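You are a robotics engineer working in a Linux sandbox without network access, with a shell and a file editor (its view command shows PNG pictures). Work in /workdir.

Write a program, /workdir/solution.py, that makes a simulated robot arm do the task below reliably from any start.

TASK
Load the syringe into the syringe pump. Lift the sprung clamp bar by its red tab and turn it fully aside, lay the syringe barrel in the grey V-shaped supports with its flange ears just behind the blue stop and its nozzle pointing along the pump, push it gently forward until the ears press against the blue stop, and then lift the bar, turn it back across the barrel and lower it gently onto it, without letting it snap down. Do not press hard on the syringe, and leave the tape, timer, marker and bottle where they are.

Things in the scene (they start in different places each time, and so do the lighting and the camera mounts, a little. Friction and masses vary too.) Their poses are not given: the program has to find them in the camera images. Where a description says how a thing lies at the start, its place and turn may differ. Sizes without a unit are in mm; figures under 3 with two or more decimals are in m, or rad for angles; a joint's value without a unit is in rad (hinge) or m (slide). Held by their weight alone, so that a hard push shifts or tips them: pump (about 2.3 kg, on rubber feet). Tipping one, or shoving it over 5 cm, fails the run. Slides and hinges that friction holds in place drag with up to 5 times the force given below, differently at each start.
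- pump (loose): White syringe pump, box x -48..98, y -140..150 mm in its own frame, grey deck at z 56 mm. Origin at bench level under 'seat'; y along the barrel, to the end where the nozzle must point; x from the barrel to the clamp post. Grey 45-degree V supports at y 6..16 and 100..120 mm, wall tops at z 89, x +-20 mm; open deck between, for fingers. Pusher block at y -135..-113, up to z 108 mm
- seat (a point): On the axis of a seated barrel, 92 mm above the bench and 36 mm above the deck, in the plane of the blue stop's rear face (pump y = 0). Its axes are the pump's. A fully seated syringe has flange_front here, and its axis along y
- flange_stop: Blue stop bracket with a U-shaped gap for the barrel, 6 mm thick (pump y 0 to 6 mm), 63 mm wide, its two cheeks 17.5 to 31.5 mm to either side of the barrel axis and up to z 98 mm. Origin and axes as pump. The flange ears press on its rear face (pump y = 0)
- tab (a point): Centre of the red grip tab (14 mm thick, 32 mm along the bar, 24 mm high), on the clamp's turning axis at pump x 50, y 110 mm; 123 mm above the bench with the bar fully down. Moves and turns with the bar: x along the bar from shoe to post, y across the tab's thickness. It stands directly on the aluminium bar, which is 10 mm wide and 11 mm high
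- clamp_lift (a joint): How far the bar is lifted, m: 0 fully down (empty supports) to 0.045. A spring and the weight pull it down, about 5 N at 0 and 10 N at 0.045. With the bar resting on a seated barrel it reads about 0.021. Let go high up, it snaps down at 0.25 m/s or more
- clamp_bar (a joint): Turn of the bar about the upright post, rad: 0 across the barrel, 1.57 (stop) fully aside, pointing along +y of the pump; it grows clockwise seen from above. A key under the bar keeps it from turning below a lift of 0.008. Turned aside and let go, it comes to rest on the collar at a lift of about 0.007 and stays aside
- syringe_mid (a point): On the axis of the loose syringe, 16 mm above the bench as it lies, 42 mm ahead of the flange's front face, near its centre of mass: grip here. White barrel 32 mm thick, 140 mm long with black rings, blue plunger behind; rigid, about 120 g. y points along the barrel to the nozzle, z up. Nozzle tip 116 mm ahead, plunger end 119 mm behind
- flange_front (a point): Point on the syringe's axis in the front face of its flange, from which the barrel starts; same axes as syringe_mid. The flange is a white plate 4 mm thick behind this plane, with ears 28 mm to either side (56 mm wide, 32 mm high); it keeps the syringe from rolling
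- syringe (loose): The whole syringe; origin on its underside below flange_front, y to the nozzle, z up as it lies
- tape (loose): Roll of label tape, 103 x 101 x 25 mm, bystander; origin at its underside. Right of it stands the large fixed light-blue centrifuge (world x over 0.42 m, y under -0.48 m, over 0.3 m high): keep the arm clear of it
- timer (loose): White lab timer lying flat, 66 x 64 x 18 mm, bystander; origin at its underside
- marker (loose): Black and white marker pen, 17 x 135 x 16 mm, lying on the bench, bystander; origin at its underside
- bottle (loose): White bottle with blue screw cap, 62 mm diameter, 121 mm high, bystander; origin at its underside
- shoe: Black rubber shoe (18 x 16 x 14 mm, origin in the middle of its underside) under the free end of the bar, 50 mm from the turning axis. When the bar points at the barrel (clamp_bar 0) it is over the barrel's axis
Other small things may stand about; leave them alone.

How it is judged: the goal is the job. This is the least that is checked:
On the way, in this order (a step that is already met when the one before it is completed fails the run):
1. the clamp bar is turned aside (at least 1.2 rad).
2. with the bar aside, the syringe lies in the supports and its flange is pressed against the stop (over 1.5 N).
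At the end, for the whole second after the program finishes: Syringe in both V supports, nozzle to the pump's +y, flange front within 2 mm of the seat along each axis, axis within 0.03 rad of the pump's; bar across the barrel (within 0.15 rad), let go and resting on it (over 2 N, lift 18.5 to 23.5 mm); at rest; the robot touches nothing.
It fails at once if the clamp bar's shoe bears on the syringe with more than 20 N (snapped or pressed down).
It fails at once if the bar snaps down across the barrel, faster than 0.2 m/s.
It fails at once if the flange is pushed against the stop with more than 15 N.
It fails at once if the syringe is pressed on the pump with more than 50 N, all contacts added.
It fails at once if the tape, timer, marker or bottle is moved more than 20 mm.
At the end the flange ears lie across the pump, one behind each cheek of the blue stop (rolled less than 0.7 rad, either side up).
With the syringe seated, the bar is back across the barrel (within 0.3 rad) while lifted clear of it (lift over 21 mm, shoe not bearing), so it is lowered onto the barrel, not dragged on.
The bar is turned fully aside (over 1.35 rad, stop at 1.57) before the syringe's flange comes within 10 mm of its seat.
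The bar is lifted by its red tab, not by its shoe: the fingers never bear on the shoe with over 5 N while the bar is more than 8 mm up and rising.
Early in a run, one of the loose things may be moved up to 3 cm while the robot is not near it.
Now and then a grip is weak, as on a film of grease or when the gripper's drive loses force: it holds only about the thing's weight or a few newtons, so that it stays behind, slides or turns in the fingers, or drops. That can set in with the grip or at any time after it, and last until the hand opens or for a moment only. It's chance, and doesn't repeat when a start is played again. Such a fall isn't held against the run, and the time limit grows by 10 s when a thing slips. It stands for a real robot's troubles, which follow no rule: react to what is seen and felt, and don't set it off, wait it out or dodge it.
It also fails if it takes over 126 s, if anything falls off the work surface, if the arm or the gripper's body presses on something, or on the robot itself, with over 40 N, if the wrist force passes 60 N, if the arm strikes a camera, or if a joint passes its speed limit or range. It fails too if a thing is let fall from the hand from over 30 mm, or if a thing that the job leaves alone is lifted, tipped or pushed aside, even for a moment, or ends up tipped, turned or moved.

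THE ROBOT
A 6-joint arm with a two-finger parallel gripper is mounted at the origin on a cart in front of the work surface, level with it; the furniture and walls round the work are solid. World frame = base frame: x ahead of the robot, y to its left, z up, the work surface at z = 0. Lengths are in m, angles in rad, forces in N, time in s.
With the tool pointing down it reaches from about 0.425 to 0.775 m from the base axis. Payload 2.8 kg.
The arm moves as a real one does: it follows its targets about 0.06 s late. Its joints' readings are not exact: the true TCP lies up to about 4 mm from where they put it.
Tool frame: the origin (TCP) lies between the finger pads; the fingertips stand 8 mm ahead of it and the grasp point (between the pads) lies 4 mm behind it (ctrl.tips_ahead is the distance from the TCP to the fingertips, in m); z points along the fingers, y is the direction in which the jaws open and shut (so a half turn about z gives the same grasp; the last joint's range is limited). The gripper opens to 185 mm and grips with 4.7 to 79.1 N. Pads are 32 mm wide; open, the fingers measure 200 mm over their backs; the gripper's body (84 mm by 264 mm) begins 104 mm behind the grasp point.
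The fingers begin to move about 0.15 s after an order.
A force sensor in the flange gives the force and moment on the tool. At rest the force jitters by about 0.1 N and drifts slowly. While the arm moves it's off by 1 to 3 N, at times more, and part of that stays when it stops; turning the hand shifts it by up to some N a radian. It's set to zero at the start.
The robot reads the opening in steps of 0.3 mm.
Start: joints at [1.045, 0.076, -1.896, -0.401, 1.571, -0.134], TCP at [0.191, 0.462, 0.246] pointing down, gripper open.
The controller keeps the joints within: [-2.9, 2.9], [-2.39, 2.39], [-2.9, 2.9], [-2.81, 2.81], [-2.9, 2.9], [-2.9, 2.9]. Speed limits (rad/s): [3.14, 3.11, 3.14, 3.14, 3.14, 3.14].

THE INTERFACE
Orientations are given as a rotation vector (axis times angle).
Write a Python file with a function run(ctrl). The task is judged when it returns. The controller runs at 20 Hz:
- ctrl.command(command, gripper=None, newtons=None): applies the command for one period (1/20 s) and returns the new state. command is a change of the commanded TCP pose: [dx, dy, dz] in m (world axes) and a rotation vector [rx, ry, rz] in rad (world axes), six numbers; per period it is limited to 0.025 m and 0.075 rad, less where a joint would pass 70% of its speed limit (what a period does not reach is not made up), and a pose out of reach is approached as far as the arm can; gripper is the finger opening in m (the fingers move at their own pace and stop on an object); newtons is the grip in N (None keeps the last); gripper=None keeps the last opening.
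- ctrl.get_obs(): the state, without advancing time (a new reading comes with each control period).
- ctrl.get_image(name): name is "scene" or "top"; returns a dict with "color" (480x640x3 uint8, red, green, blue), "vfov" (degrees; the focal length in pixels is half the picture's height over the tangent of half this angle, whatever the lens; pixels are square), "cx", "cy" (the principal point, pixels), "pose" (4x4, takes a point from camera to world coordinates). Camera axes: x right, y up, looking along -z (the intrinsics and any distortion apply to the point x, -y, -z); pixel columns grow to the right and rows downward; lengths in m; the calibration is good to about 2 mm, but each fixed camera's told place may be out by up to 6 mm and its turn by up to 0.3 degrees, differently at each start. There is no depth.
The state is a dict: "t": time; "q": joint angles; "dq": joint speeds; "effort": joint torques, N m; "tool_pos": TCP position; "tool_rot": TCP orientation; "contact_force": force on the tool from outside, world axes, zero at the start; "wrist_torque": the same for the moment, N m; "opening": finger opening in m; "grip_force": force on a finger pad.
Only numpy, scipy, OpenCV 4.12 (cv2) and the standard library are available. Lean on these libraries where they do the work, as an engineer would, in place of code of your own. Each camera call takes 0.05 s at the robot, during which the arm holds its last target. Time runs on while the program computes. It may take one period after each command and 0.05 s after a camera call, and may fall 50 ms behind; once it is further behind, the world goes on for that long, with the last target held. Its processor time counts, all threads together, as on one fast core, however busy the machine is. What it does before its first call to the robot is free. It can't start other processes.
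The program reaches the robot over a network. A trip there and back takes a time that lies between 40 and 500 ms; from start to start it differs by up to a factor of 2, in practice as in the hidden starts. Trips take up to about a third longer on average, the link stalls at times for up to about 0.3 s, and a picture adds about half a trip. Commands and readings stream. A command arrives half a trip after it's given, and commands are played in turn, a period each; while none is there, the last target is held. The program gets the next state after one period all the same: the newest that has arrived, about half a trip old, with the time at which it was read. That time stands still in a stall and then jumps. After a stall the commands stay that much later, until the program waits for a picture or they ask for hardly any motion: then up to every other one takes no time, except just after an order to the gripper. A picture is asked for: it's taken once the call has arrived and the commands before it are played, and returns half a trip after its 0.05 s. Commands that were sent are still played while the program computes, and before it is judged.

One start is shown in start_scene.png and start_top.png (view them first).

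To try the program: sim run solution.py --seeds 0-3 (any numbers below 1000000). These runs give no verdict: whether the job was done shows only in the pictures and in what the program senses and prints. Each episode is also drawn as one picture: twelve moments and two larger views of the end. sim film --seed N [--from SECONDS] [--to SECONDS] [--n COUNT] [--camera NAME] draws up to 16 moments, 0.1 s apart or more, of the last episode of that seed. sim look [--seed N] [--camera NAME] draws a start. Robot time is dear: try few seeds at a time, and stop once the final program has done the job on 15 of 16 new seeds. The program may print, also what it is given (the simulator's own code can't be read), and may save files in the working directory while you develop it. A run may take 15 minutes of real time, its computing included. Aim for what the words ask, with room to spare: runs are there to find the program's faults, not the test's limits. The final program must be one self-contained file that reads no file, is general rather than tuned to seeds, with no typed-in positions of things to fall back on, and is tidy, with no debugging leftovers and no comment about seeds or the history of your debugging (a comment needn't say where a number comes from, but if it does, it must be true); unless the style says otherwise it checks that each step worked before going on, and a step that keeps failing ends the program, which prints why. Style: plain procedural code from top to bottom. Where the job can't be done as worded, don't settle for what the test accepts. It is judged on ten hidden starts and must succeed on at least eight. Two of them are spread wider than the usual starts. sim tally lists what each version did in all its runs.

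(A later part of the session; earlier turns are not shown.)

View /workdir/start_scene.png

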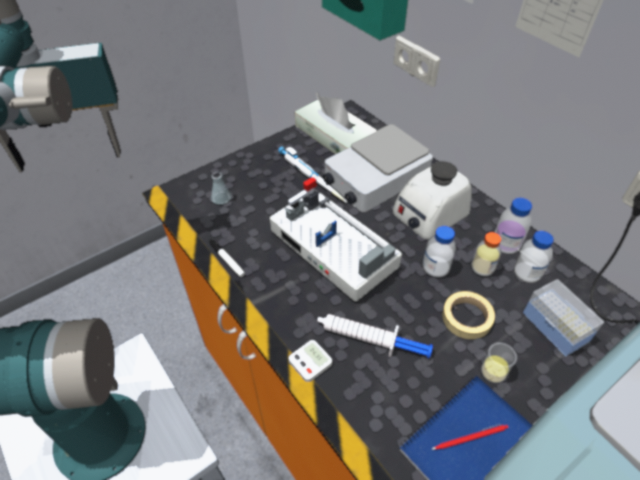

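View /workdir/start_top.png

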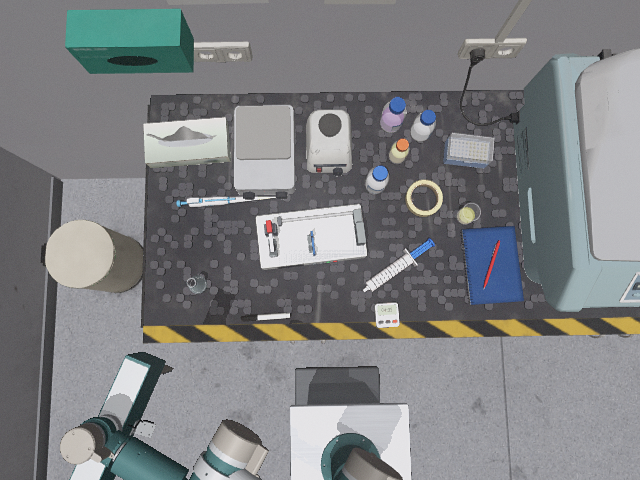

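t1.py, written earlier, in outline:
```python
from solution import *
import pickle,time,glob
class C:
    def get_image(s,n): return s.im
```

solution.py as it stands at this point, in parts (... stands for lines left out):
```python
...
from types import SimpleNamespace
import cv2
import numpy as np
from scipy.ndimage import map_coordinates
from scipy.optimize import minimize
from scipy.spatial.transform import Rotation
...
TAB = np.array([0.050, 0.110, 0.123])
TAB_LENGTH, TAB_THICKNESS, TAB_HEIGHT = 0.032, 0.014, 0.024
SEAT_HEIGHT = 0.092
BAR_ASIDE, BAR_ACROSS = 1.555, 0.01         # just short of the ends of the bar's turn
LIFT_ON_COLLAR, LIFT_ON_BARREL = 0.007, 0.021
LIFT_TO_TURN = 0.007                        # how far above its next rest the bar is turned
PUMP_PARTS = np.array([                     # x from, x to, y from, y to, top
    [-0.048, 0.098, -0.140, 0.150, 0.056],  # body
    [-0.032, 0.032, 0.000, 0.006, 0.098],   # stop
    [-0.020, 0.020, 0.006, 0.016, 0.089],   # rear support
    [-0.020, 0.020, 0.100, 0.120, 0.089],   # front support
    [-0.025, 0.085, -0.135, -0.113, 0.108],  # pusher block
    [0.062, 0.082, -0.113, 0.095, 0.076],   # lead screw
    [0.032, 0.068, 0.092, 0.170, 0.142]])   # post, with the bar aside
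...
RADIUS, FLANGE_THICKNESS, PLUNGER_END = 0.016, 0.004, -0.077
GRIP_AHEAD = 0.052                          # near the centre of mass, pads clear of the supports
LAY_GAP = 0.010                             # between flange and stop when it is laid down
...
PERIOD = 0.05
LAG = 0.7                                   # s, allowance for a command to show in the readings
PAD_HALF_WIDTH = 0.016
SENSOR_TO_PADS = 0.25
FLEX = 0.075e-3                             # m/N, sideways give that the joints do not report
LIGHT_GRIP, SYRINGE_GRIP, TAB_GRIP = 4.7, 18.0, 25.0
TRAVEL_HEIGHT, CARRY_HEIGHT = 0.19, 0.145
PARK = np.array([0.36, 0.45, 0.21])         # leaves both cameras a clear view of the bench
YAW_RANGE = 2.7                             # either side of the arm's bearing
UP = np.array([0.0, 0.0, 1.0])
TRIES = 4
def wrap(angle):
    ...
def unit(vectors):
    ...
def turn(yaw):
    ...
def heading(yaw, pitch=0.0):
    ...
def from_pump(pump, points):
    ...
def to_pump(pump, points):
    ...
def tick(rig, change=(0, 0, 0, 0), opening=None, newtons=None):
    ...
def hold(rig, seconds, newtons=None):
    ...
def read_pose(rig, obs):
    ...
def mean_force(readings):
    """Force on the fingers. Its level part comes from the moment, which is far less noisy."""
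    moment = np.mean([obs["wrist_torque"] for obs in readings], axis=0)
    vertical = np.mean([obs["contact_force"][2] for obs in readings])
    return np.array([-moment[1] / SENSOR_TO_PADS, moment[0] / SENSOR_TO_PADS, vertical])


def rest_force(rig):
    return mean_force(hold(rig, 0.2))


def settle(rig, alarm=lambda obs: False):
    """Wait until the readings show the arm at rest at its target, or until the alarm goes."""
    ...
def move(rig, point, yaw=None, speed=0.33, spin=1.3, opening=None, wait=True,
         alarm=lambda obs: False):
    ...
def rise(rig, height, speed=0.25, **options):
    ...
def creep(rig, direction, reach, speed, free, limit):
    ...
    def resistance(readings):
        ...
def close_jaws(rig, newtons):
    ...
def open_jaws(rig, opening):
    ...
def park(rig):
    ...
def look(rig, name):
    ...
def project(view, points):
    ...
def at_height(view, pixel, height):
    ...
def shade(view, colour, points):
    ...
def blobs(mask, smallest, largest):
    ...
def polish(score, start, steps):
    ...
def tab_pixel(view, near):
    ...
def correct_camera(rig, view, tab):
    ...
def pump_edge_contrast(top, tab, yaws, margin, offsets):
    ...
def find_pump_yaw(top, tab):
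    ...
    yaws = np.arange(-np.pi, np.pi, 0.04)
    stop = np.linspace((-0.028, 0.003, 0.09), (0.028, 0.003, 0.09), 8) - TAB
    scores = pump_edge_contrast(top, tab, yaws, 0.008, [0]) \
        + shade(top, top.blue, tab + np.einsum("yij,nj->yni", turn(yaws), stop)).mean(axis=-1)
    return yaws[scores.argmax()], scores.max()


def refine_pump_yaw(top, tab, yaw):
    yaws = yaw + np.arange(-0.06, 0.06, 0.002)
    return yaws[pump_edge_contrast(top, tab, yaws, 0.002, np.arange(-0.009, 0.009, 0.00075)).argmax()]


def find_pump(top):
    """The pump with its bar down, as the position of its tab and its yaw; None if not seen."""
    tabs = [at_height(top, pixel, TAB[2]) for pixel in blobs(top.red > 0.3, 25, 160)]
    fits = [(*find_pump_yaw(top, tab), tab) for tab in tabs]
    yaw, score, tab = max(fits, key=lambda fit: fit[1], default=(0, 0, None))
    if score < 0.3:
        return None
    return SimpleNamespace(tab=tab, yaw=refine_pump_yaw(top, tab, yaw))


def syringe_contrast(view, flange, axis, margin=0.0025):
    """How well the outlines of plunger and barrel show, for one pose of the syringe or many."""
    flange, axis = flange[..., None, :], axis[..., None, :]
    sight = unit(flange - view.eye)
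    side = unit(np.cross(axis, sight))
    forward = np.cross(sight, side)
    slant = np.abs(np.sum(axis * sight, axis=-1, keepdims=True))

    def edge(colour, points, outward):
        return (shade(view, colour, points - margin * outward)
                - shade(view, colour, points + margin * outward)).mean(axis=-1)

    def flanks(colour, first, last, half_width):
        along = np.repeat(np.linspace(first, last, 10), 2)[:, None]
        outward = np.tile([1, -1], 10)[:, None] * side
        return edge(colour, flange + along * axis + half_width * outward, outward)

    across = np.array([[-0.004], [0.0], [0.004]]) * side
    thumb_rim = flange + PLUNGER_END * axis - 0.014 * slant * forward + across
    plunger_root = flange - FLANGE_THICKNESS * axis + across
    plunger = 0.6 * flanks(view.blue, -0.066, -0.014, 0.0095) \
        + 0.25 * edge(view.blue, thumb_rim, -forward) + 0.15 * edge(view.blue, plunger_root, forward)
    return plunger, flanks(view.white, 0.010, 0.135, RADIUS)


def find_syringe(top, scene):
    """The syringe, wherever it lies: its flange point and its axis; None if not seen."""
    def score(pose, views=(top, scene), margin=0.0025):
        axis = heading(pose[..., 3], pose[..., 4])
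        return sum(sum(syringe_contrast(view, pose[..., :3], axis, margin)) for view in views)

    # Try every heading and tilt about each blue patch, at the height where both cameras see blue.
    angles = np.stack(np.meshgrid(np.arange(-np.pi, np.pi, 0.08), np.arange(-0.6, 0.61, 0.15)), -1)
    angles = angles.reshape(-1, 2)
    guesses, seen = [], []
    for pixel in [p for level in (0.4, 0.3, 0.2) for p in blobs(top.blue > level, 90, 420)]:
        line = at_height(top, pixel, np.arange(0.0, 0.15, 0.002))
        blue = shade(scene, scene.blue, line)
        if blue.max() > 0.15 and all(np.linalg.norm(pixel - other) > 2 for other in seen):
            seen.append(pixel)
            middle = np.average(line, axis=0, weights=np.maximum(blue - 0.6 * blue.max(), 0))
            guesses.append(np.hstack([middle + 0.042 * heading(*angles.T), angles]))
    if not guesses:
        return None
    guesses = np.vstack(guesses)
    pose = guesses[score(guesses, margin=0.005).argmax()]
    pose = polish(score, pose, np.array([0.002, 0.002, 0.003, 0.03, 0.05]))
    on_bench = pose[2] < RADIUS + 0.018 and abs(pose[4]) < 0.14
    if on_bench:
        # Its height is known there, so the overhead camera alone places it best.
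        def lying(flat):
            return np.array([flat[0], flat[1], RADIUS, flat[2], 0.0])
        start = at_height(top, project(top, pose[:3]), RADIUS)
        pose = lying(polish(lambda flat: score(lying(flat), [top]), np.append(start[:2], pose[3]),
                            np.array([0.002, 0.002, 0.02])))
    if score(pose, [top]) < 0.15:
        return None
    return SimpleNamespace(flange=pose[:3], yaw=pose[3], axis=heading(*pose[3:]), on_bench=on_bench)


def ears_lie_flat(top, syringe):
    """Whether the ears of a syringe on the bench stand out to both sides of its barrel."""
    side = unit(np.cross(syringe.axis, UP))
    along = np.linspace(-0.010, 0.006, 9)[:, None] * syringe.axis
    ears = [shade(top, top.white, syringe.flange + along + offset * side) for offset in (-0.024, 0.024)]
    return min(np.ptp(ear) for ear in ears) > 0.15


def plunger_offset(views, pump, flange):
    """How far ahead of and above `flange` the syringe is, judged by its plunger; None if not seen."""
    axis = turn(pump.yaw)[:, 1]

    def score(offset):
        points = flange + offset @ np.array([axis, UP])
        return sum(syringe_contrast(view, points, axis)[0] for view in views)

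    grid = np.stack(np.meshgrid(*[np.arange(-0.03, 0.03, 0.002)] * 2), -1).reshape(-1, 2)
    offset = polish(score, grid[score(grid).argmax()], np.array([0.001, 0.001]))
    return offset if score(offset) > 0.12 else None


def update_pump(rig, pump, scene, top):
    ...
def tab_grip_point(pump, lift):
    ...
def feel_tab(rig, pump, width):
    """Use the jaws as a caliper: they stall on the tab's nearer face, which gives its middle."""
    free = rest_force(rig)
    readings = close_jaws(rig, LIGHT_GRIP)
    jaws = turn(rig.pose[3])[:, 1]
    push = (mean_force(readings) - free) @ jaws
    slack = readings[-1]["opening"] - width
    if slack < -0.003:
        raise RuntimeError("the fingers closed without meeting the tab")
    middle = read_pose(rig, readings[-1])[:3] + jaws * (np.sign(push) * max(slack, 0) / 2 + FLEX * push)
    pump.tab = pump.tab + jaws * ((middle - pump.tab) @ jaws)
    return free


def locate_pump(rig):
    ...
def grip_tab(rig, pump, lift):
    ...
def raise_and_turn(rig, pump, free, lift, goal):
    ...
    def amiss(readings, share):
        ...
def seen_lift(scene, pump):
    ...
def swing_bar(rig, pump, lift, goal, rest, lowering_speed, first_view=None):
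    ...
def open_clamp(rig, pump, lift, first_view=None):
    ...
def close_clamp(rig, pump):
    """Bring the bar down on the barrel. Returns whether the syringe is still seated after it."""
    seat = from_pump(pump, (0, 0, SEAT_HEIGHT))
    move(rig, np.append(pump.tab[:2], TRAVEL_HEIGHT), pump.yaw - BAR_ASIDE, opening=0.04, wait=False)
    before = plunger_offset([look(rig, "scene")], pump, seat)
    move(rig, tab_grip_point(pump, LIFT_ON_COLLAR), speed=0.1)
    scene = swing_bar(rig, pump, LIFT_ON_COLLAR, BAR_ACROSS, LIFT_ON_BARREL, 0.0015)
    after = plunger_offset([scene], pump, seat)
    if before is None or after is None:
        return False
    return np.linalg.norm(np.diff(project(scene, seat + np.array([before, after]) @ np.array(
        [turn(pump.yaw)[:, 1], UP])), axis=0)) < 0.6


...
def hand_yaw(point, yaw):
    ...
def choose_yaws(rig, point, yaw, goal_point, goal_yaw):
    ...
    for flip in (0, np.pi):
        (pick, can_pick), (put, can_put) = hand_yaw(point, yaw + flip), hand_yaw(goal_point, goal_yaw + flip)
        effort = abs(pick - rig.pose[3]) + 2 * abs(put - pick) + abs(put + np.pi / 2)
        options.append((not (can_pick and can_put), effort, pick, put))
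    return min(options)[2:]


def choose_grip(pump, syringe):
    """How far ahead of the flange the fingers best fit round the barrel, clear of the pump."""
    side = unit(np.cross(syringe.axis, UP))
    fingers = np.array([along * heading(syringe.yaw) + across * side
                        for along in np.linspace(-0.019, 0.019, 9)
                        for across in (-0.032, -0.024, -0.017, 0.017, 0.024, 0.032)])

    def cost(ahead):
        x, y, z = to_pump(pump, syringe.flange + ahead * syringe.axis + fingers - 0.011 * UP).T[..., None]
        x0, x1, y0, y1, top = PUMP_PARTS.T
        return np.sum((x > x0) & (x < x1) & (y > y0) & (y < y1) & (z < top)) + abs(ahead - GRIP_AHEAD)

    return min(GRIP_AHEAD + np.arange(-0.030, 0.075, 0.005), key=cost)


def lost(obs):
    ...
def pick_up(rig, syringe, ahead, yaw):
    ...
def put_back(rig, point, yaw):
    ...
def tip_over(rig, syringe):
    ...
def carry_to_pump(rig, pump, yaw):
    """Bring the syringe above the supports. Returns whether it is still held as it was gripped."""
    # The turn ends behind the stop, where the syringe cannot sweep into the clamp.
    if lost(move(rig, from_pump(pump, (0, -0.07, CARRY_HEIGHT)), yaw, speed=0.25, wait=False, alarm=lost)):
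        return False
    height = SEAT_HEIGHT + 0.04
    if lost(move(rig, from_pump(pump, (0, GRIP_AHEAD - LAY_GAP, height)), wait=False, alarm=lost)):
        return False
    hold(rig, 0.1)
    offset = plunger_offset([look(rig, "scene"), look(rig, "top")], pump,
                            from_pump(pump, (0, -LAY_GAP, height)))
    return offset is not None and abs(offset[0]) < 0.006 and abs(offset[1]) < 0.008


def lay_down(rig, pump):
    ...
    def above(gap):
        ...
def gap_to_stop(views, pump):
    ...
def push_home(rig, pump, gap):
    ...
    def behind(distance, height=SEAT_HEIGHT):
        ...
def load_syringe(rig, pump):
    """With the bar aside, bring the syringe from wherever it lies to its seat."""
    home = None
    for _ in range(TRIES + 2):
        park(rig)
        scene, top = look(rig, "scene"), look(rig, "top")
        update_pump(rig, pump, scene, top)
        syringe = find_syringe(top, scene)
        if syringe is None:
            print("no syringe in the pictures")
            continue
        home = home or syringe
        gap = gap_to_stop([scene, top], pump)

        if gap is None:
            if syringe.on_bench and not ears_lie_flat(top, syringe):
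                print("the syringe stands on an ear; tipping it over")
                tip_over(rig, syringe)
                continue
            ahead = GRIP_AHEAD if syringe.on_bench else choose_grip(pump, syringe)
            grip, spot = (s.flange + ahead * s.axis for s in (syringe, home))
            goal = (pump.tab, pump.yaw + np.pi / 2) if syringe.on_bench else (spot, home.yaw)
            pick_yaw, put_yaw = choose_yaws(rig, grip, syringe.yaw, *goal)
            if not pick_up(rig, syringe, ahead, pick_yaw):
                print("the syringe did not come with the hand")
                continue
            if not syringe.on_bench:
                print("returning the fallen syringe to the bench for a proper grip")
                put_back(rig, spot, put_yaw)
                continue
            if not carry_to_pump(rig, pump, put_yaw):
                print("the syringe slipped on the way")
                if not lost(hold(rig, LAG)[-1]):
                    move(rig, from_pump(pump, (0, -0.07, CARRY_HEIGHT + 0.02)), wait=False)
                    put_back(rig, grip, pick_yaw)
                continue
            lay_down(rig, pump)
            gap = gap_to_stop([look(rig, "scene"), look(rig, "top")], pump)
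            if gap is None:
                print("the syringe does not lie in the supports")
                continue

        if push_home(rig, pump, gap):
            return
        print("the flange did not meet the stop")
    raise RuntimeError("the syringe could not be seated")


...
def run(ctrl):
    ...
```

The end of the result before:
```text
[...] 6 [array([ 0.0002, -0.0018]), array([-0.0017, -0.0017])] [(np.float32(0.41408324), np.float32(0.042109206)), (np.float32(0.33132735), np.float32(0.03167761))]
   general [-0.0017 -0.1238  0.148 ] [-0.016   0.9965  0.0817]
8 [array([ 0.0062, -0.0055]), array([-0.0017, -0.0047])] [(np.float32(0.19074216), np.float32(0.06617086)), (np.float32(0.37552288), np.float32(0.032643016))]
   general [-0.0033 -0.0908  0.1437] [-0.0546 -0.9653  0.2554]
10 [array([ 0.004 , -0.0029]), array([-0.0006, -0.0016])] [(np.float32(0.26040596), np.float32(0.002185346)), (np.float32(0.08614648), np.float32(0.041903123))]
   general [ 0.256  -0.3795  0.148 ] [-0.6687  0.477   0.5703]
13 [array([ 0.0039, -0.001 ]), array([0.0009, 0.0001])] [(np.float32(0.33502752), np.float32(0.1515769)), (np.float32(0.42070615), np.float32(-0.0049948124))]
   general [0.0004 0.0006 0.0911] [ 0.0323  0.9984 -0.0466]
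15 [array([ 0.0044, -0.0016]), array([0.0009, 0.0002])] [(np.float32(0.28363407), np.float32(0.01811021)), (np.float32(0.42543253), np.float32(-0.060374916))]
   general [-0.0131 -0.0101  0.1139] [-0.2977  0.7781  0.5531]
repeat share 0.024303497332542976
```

```bash
cd /workdir; cat > t2.py <<'E'
from t1 import *
L,I=pickle.load(open('e2.pkl','rb'))
pump=find_pump(V(I[1][2],'top'))
pump.tab=pump.tab+turn(pump.yaw)@[0.00096,-0.00481,0]
correct_camera(rig,V(I[3][2],'scene'),pump.tab+UP*0.007)
sc,top=V(I[4][2],'scene'),V(I[5][2],'top'); update_pump(rig,pump,sc,top); pump.yaw=0.178
out=[]
for k,n,y,z in ((13,'scene',0,.092),(15,'scene',0,.092),(6,'scene',-.122,.146),(8,'scene',-.009,.136),(10,'scene',-.009,.092),(14,'top',0,.092),(16,'top',0,.092),(9,'top',-.009,.136)):
    v=V(I[k][2],n); f=from_pump(pump,(0,y,z)); a=turn(pump.yaw)[:,1]; s=unit(np.cross(a,unit(f-v.eye)))
    X,Y=np.meshgrid(np.arange(-.11,.17,.00033),np.arange(-.035,.035,.00033))
    uv=project(v,f+X[...,None]*a+Y[...,None]*s).astype(np.float32)
    im=cv2.remap(np.ascontiguousarray(I[k][2]['color'][...,::-1]),uv[...,0],uv[...,1],cv2.INTER_CUBIC)
    b=cv2.cvtColor(np.clip(cv2.remap(v.blue,uv[...,0],uv[...,1],cv2.INTER_CUBIC)*400,0,255).astype(np.uint8),cv2.COLOR_GRAY2BGR)
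    for m in (im,b):
        for x in (-.077,-.004,.14): cv2.line(m,(int((x+.11)/.00033),0),(int((x+.11)/.00033),300),(0,0,255))
        cv2.line(m,(0,106),(900,106),(0,0,255))
    out.append(np.hstack([im,b])); print(n,a@unit(f-v.eye))
cv2.imwrite('pics/m.png',np.vstack(out))
E
python3 t2.py
```

View /workdir/pics/m.png

```text
scene 0.4972757174007347
scene 0.4972757174007347
scene 0.424488639222278
scene 0.5053520917396219
scene 0.49118588489686565
top 0.006542125144205149
top 0.006542125144205149
top -0.00031837186715039984
```

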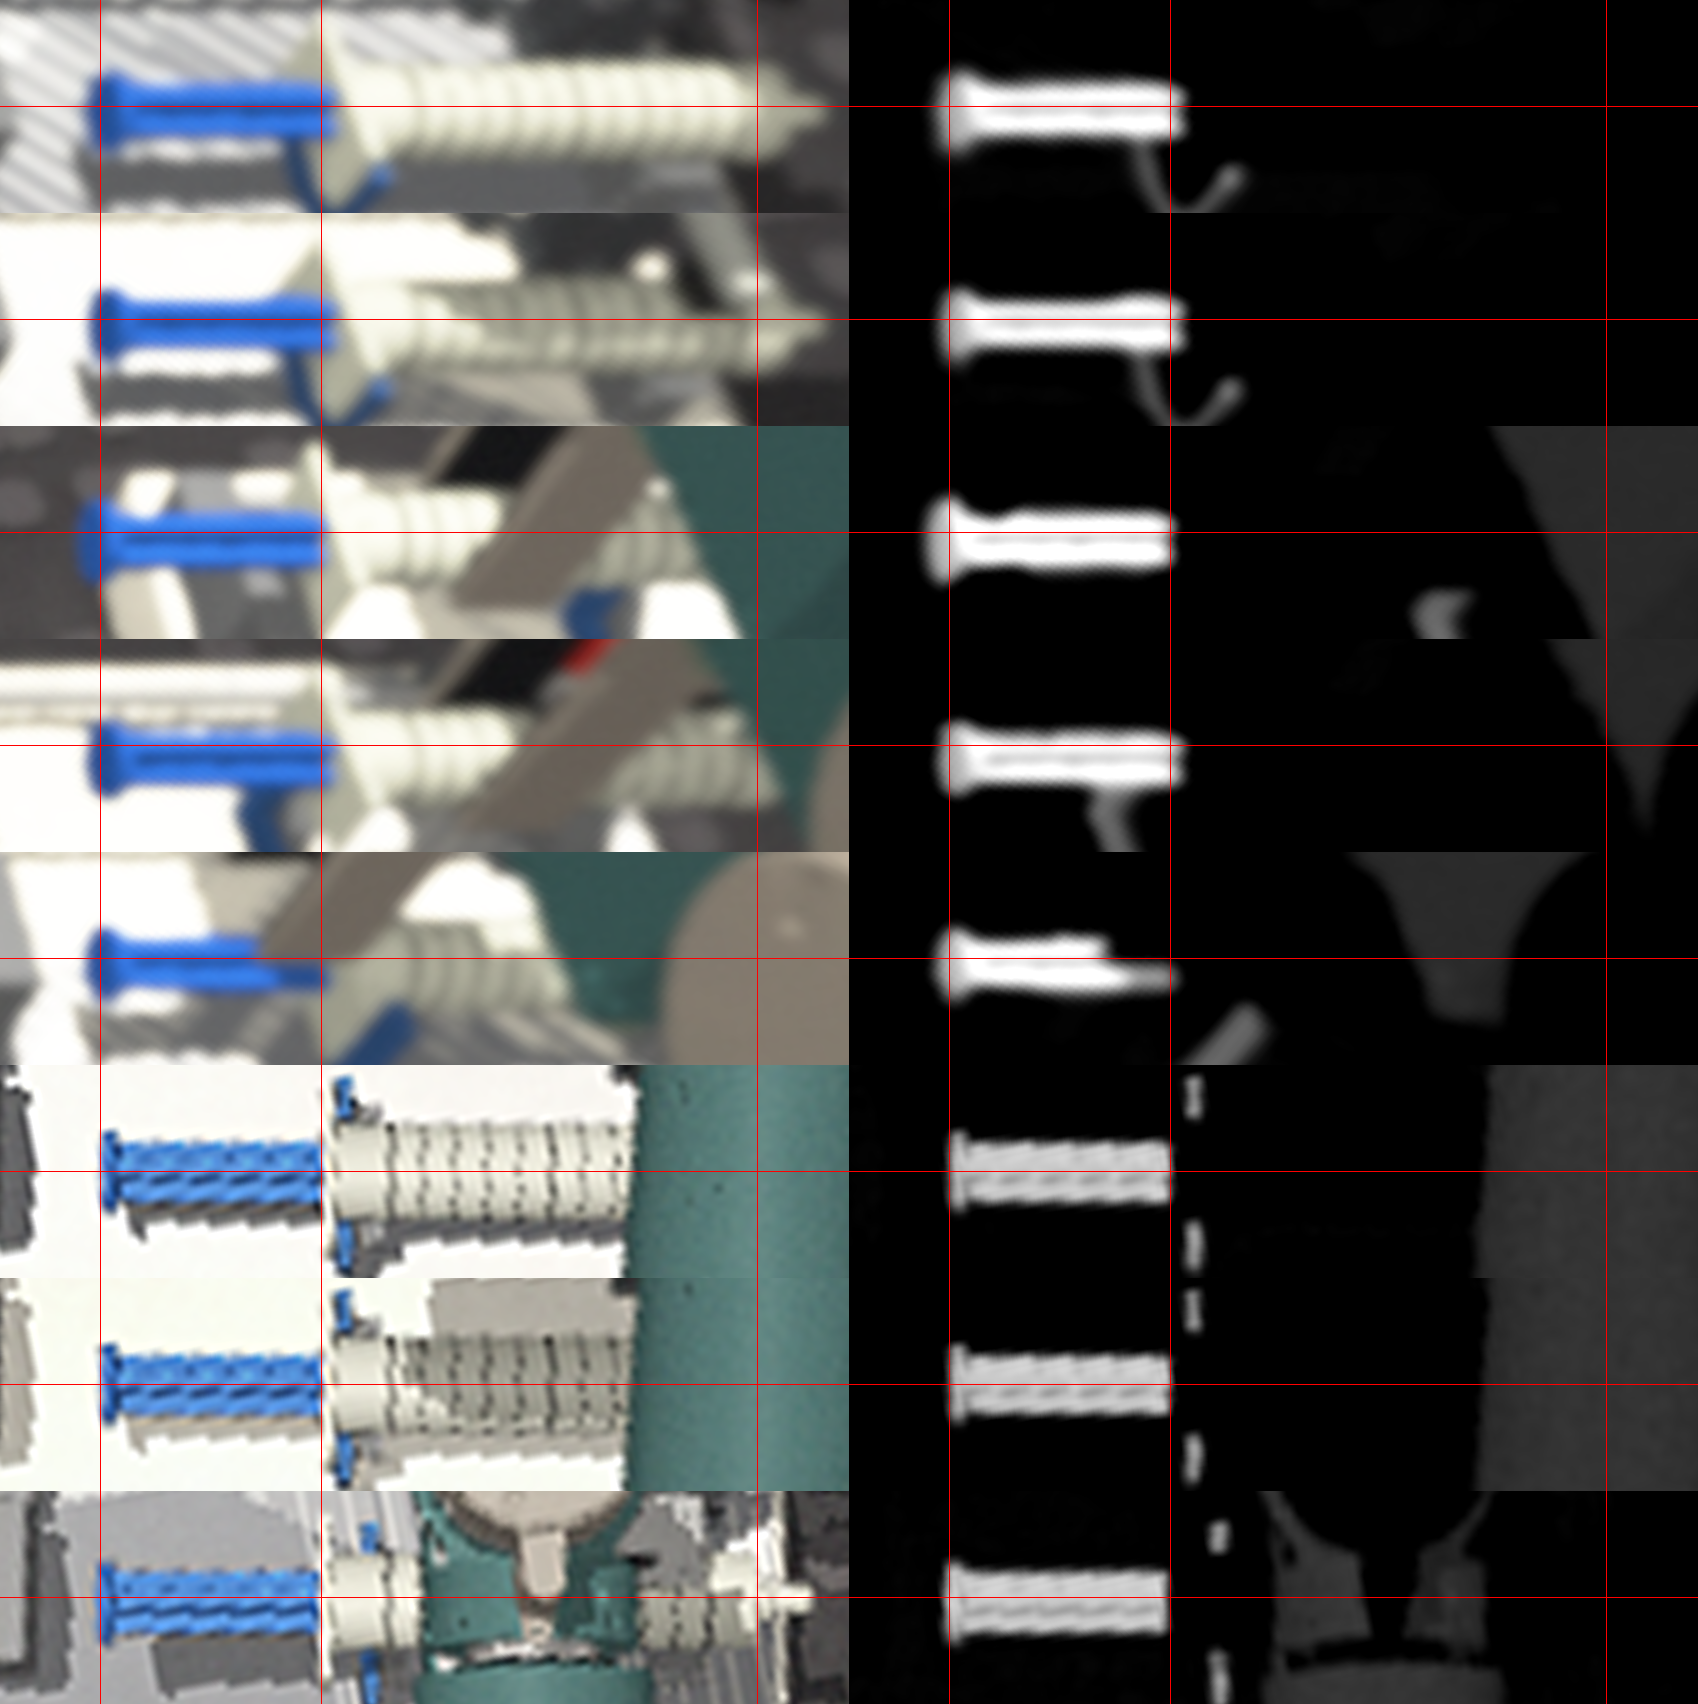

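```bash
cd /workdir; python3 - <<'E'
s=open('solution.py').read()
a=s.index('def syringe_contrast'); b=s.index('def ears_lie_flat')
new='''def syringe_contrast(view, flange, axis, margin=0.0025):
    """How well the outlines of plunger and barrel show, for one pose of the syringe or many."""
    flange, axis = flange[..., None, :], axis[..., None, :]
    sight = unit(flange - view.eye)
    side = unit(np.cross(axis, sight))
    forward = np.cross(sight, side)
    slant = np.sum(axis * sight, axis=-1, keepdims=True)

    def contrast(colour, inside, outside):
        return (shade(view, colour, inside) - shade(view, colour, outside)).mean(axis=-1)

    def edge(colour, points, outward):
        return contrast(colour, points - margin * outward, points + margin * outward)

    def flanks(colour, first, last, half_width):
        along = np.repeat(np.linspace(first, last, 10), 2)[:, None]
        outward = np.tile([1, -1], 10)[:, None] * side
        return edge(colour, flange + along * axis + half_width * outward, outward)

    # Seen at a slant, the plunger's ends show as arcs that reach past their centres.
    thumb, root = flange + PLUNGER_END * axis, flange - FLANGE_THICKNESS * axis
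    across = np.array([[-1], [0], [1]]) * side
    ends = edge(view.blue, thumb - 0.009 * np.abs(slant) * forward + 0.004 * across, -forward) \\
        + edge(view.blue, root + 0.009 * slant * forward + 0.004 * across, forward)
    # The thumb disc is wider than the stem, which tells one end from the other.
    disc = contrast(view.blue, thumb + 0.003 * axis + 0.012 * across, root - 0.003 * axis + 0.012 * across)
    plunger = 0.6 * flanks(view.blue, -0.066, -0.008, 0.0095) + 0.2 * ends + 0.3 * disc
    return plunger, np.maximum(flanks(view.white, 0.010, 0.135, RADIUS), 0)


def find_syringe(top, scene):
    """The syringe, wherever it lies: its flange point and its axis; None if not seen."""
    def flange_and_axis(pose):
        """A pose is the plunger's middle, yaw and pitch."""
        axis = heading(pose[..., 3], pose[..., 4])
        return pose[..., :3] + (FLANGE_THICKNESS - PLUNGER_END) / 2 * axis, axis

    def score(pose, views=(top, scene), margin=0.0025):
        return sum(sum(syringe_contrast(view, *flange_and_axis(pose), margin)) for view in views)

    def best_guess(pixel, heights, yaws, pitches, views):
        height, yaw, pitch = (grid.ravel() for grid in np.meshgrid(heights, yaws, pitches))
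        poses = np.column_stack([at_height(top, pixel, height), yaw, pitch])
        scores = score(poses, views, 0.004)
        return scores.max(), poses[scores.argmax()], pixel

    # The overhead camera picks the blue patch and its line; the two cameras give height and tilt.
    patches = [pixel for level in (0.4, 0.3, 0.2) for pixel in blobs(top.blue > level, 90, 420)]
    if not patches:
        return None
    _, guess, pixel = max((best_guess(pixel, 0.04, np.arange(-np.pi, np.pi, 0.06), 0.0, [top])
                           for pixel in patches), key=lambda fit: fit[0])
    fits = [best_guess(pixel, np.arange(0.01, 0.15, 0.004), yaw, np.arange(-0.6, 0.61, 0.1), [top, scene])
            for yaw in (guess[3], guess[3] + np.pi)]
    pose = max((polish(score, fit[1], np.array([0.002, 0.002, 0.003, 0.03, 0.05])) for fit in fits),
               key=score)
    flange, axis = flange_and_axis(pose)
    on_bench = flange[2] < RADIUS + 0.018 and abs(pose[4]) < 0.15
    if on_bench:
        # Its height is known there, so the overhead camera alone places it best.
        def lying(flat):
            return np.array([flat[0], flat[1], RADIUS, flat[2], 0.0])
        start = np.append(at_height(top, project(top, pose[:3]), RADIUS)[:2], pose[3])
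        pose = lying(polish(lambda flat: score(lying(flat), [top]), start, np.array([0.002, 0.002, 0.02])))
        flange, axis = flange_and_axis(pose)
    if score(pose, [top]) < 0.15:
        return None
    return SimpleNamespace(flange=flange, axis=axis, yaw=pose[3], on_bench=on_bench)


'''
s=s[:a]+new+s[b:]
s=s.replace('''    return yaws[pump_edge_contrast(top, tab, yaws, 0.002, np.arange(-0.009, 0.009, 0.00075)).argmax()]
''','''    scores = pump_edge_contrast(top, tab, yaws, 0.002, np.arange(-0.009, 0.009, 0.00075))
    return np.average(yaws, weights=np.maximum(scores - 0.9 * scores.max(), 0))
''')
s=s.replace("if score < 0.3:\n        return None\n    return SimpleNamespace(tab","if score < 0.42:\n        return None\n    return SimpleNamespace(tab")
s=s.replace('''    offset = plunger_offset([look(rig, "scene"), look(rig, "top")], pump,
                            from_pump(pump, (0, -LAY_GAP, height)))
''','''    views = [look(rig, "scene"), look(rig, "top")]
    offset = plunger_offset(views, pump, read_pose(rig, tick(rig))[:3] - GRIP_AHEAD * turn(pump.yaw)[:, 1])
''')
open('solution.py','w').write(s)
E
python3 t1.py | tail -n 24 | cut -c1-230
cat > harness.py <<'E'

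import pickle, os, builtins, traceback
_run=run
class _Proxy:
    def __init__(s,c): s.c=c; s.tips_ahead=c.tips_ahead; s.log=[]; s.ims=[]; s.t=0; s.rig=None
    def _who(s):
        import sys
        f=sys._getframe(2); names=[]
        while f:
            names.append(f.f_code.co_name)
            if 'rig' in f.f_locals: s.rig=f.f_locals['rig']
            f=f.f_back
        for n in names:
            if n not in ('tick','hold','<listcomp>','move','settle','rise','look','rest_force'): return n
    def get_obs(s): return s.c.get_obs()
    def command(s,*a):
        w=s._who(); a=_inject(s,w,a); o=s.c.command(*a); s.t=o['t']; p=s.rig.pose.copy(); p[2]+=s.rig.height_error
        s.log.append((w,p,o)); return o
    def get_image(s,n):
        w=s._who(); im=s.c.get_image(n); s.ims.append((w,n,im,s.t)); return im
def _inject(s,w,a): return a
def _wrap(name):
    f=globals()[name]
    def g(*a,**k):
        r=f(*a,**k); print('   ',name,r); return r
    globals()[name]=g
for _n in ('plunger_offset','find_syringe','find_pump','refine_pump_yaw','creep','choose_grip'): _wrap(_n)
def run(ctrl):
    global print
    np.set_printoptions(precision=4,suppress=True)
    p=_Proxy(ctrl)
    print=lambda *a: builtins.print('%.1f'%p.t,*a)
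    try: _run(p)
    finally:
        print('shift',p.rig.camera_shift,'dz',p.rig.height_error)
        os.makedirs('logs',exist_ok=True); n='logs/%.4f.pkl'%p.ims[0][2]['pose'][0,3]; print(n)
        pickle.dump((p.log,p.ims),open(n,'wb'))
E
cat solution.py harness.py > dbg.py
```

```text
23 namespace(tab=array([0.5142, 0.2702, 0.123 ]), yaw=np.float64(0.028056986011994734)) [np.float32(0.33), np.float32(0.35), np.float32(0.84)] 0.11
24 namespace(tab=array([0.5995, 0.2627, 0.123 ]), yaw=np.float64(-0.20463488868467242)) [np.float32(0.09), np.float32(0.31), np.float32(0.76)] 0.11
25 namespace(tab=array([0.5521, 0.248 , 0.123 ]), yaw=np.float64(-0.01772464081982336)) [np.float32(0.17), np.float32(0.31), np.float32(0.86)] 0.11
namespace(tab=array([0.5812, 0.2377, 0.123 ]), yaw=np.float64(0.1774517276988642))
{'top': array([0., 0., 0.]), 'scene': array([-0.0057,  0.0018, -0.0017])}
lift 0 0.0005061613256712272
lift 2 -6.037270418936982e-06
lift 3 0.007272778731879048
lift 4 0.0076311381779338786
lift 13 0.006898355968363473
lift 15 0.021832853181348272
namespace(tab=array([0.583 , 0.2331, 0.123 ]), yaw=np.float64(0.17662416128009836)) {'top': array([ 0.0016, -0.0054, -0.0004]), 'scene': array([-0.0059,  0.0017, -0.0018])}
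namespace(flange=array([ 0.5133, -0.2282,  0.016 ]), axis=array([-0.9857,  0.1687,  0.    ]), yaw=np.float64(2.9721104228227486), on_bench=np.True_) 0.29789018630981445 True None
6 [array([-0.0023, -0.0029]), array([-0.0024, -0.0032])] [(np.float32(0.3817821), np.float32(0.04230835)), (np.float32(0.36707312), np.float32(0.027388811))]
   general [-0.0013 -0.1246  0.1455] [-0.007   0.999   0.0433]
8 [array([ 0.0031, -0.0064]), array([-0.001 , -0.0053])] [(np.float32(0.21404816), np.float32(0.06520161)), (np.float32(0.3997281), np.float32(0.032096446))]
   general [-0.002  -0.0098  0.1326] [-0.0104  0.9999  0.0033]
10 [array([ 0.0017, -0.0031]), array([-0.0007, -0.0025])] [(np.float32(0.32458982), np.float32(0.0043921717)), (np.float32(0.1328952), np.float32(0.043427505))]
   general [ 0.2614 -0.3605  0.1386] [-0.6024  0.5668  0.5621]
13 [array([ 0.0011, -0.0021]), array([ 0.0001, -0.0015])] [(np.float32(0.3908021), np.float32(0.15115705)), (np.float32(0.45554498), np.float32(0.0))]
   general [0.0016 0.     0.0882] [ 0.0426  0.9974 -0.0584]
15 [array([ 0.0016, -0.0028]), array([ 0.0001, -0.0018])] [(np.float32(0.3344659), np.float32(0.01992518)), (np.float32(0.4658577), np.float32(0.0))]
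   general [-0.0004  0.0009  0.0928] [-0.0185  0.9963  0.0837]
repeat share 0.024303497332542976
```

```bash
cd /workdir; sim run dbg.py --seeds 2-4 2>&1 | cut -c1-220
```

```text
seed 2: stopped at 126.01 s: out of time (126.01 s, 0.7 s of it while the program computed)
  peaks (forces smoothed over 0.04 s; joint_speed as a share of its limit): {'wrist_N': 12.02, 'joint_speed': 0.41}
  printed:
    0.0     refine_pump_yaw -0.1652716157676879
    0.0     find_pump namespace(tab=array([0.5861, 0.3267, 0.123 ]), yaw=np.float64(-0.1652716157676879))
    2.8 the pump has moved
    4.7     refine_pump_yaw -0.16479120973742023
    4.7     find_pump namespace(tab=array([0.5955, 0.3539, 0.123 ]), yaw=np.float64(-0.16479120973742023))
    12.4     creep (array([0.5959, 0.3545, 0.1431]), np.float64(9.453797154140247))
    31.0     creep (array([0.5916, 0.3547, 0.1326]), np.float64(1.2979173674423279))
    32.2 bar at 1.56 rad, lift 8 mm
    34.0     refine_pump_yaw -0.17440629131416147
    34.0     find_syringe namespace(flange=array([ 0.5863, -0.1157,  0.016 ]), axis=array([-0.0401, -0.9992,  0.    ]), yaw=np.float64(-1.6108826241476364), on_bench=np.True_)
    34.0     plunger_offset None
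    47.7     plunger_offset [ 0.0172 -0.0252]
    47.7 the syringe slipped on the way
    62.1     refine_pump_yaw -0.17442426935495628
    62.1     find_syringe namespace(flange=array([ 0.5809, -0.115 ,  0.016 ]), axis=array([-0.0481, -0.9988,  0.    ]), yaw=np.float64(-1.61891001855931), on_bench=np.True_)
    62.1     plunger_offset None
    75.7     plunger_offset [ 0.0173 -0.0251]
    75.7 the syringe slipped on the way
    90.0     refine_pump_yaw -0.17450804425096547
    90.0     find_syringe namespace(flange=array([ 0.5761, -0.1143,  0.016 ]), axis=array([-0.0605, -0.9982,  0.    ]), yaw=np.float64(-1.6312955329075345), on_bench=np.True_)
    90.0     plunger_offset None
    103.5     plunger_offset [ 0.0175 -0.0253]
    103.5 the syringe slipped on the way
    117.9     refine_pump_yaw -0.17446653982863083
    117.9     find_syringe namespace(flange=array([ 0.5717, -0.114 ,  0.016 ]), axis=array([-0.0769, -0.997 ,  0.    ]), yaw=np.float64(-1.647791468679992), on_bench=np.True_)
    117.9     plunger_offset None
    125.8 shift {'top': array([-0.011 ,  0.    , -0.0018]), 'scene': array([-0.0038, -0.002 , -0.0047])} dz 5.642241547279547e-05
    125.8 logs/0.0990.pkl
seed 3: ran (71.11 s, 0.35 s of it while the program computed)
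  peaks (forces smoothed over 0.04 s; joint_speed as a share of its limit): {'wrist_N': 13.78, 'joint_speed': 0.45}
  printed:
    0.0     refine_pump_yaw 0.03412101668906012
    0.0     find_pump namespace(tab=array([0.5619, 0.2922, 0.123 ]), yaw=np.float64(0.03412101668906012))
    7.7     creep (array([0.5624, 0.2925, 0.1431]), np.float64(9.749381254842998))
    24.6     creep (array([0.5601, 0.2963, 0.1329]), np.float64(3.2268199671448263))
    25.6 bar at 1.56 rad, lift 6 mm
    27.4     refine_pump_yaw 0.03243431334259051
    27.4     find_syringe namespace(flange=array([ 0.5579, -0.1658,  0.016 ]), axis=array([-0.8311,  0.5561,  0.    ]), yaw=np.float64(2.551918513288284), on_bench=np.True_)
    27.4     plunger_offset None
    38.1     plunger_offset [ 0.0019 -0.0021]
    43.2     creep (array([0.5123, 0.2271, 0.0923]), np.float64(7.218243379536316))
    44.1     plunger_offset [ 0.0016 -0.0008]
    51.6     creep (array([0.5142, 0.1649, 0.0927]), np.float64(5.744974316279734))
    52.7 flange pressed with 5.7 N, +0.1 mm from where the stop should be
    53.5     plunger_offset [ 0.0015 -0.0015]
    68.0     creep (array([0.5597, 0.2968, 0.146 ]), np.float64(-0.8322969623265155))
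    69.1 bar at 0.01 rad, lift 20 mm
    69.1     plunger_offset [ 0.0028 -0.0026]
    69.1 done: the syringe is seated and clamped
    69.1 shift {'top': array([-0.002 ,  0.006 ,  0.0008]), 'scene': array([-0.0019,  0.002 ,  0.001 ])} dz 7.117151238467123e-05
    69.1 logs/0.1085.pkl
seed 4: stopped at 146.01 s: out of time (146.01 s, 1.56 s of it while the program computed)
  peaks (forces smoothed over 0.04 s; joint_speed as a share of its limit): {'wrist_N': 14.54, 'joint_speed': 0.63}
  printed:
    0.0     refine_pump_yaw -0.17454504218181852
    0.0     find_pump namespace(tab=array([0.6098, 0.3561, 0.123 ]), yaw=np.float64(-0.17454504218181852))
    9.1     creep (array([0.6101, 0.3567, 0.1431]), np.float64(11.472603376099345))
    28.5     creep (array([0.6117, 0.3584, 0.1336]), np.float64(1.3320632096111042))
    29.8 bar at 1.55 rad, lift 7 mm
    31.8     refine_pump_yaw -0.17615573361316855
    31.8     find_syringe namespace(flange=array([ 0.4605, -0.1101,  0.016 ]), axis=array([-0.9179, -0.3968,  0.    ]), yaw=np.float64(-2.7335545243546373), on_bench=np.True_)
    31.8     plunger_offset None
    44.9     plunger_offset [-0.0017 -0.0112]
    44.9 the syringe slipped on the way
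    58.1     refine_pump_yaw -0.176215541413904
    58.1     find_syringe namespace(flange=array([ 0.4595, -0.1076,  0.016 ]), axis=array([-0.9234, -0.3839,  0.    ]), yaw=np.float64(-2.747549658986637), on_bench=np.True_)
    58.1     plunger_offset None
    71.5     plunger_offset [-0.0024 -0.0115]
    71.5 the syringe slipped on the way
    84.9     refine_pump_yaw -0.17610576874038517
    84.9     find_syringe namespace(flange=array([ 0.4593, -0.1054,  0.016 ]), axis=array([-0.9284, -0.3717,  0.    ]), yaw=np.float64(-2.7607979468769375), on_bench=np.True_)
    84.9     plunger_offset None
    92.9 the syringe did not come with the hand
    96.2     refine_pump_yaw -0.17619728567954313
    96.2     find_syringe namespace(flange=array([ 0.4564, -0.101 ,  0.016 ]), axis=array([-0.9338, -0.3579,  0.    ]), yaw=np.float64(-2.77559995821293), on_bench=np.True_)
    96.2     plunger_offset None
    109.0     plunger_offset [-0.0025 -0.0114]
    109.0 the syringe slipped on the way
    122.4     refine_pump_yaw -0.1762013227358242
    122.4     find_syringe namespace(flange=array([ 0.4554, -0.0986,  0.016 ]), axis=array([-0.9389, -0.3443,  0.    ]), yaw=np.float64(-2.7901477671726247), on_bench=np.True_)
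    122.4     plunger_offset None
    135.4     plunger_offset [-0.0026 -0.0118]
    135.4 the syringe slipped on the way
    145.8 shift {'top': array([0.0008, 0.0009, 0.0003]), 'scene': array([ 0.0002, -0.0013, -0.0014])} dz 8.41072284913924e-05
    145.8 logs/0.1150.pkl
seed 2 drawn, picture: /workdir/pics/film_7_2.png
seed 3 drawn, picture: /workdir/pics/film_7_3.png
seed 4 drawn, picture: /workdir/pics/film_7_4.png
3 run
```

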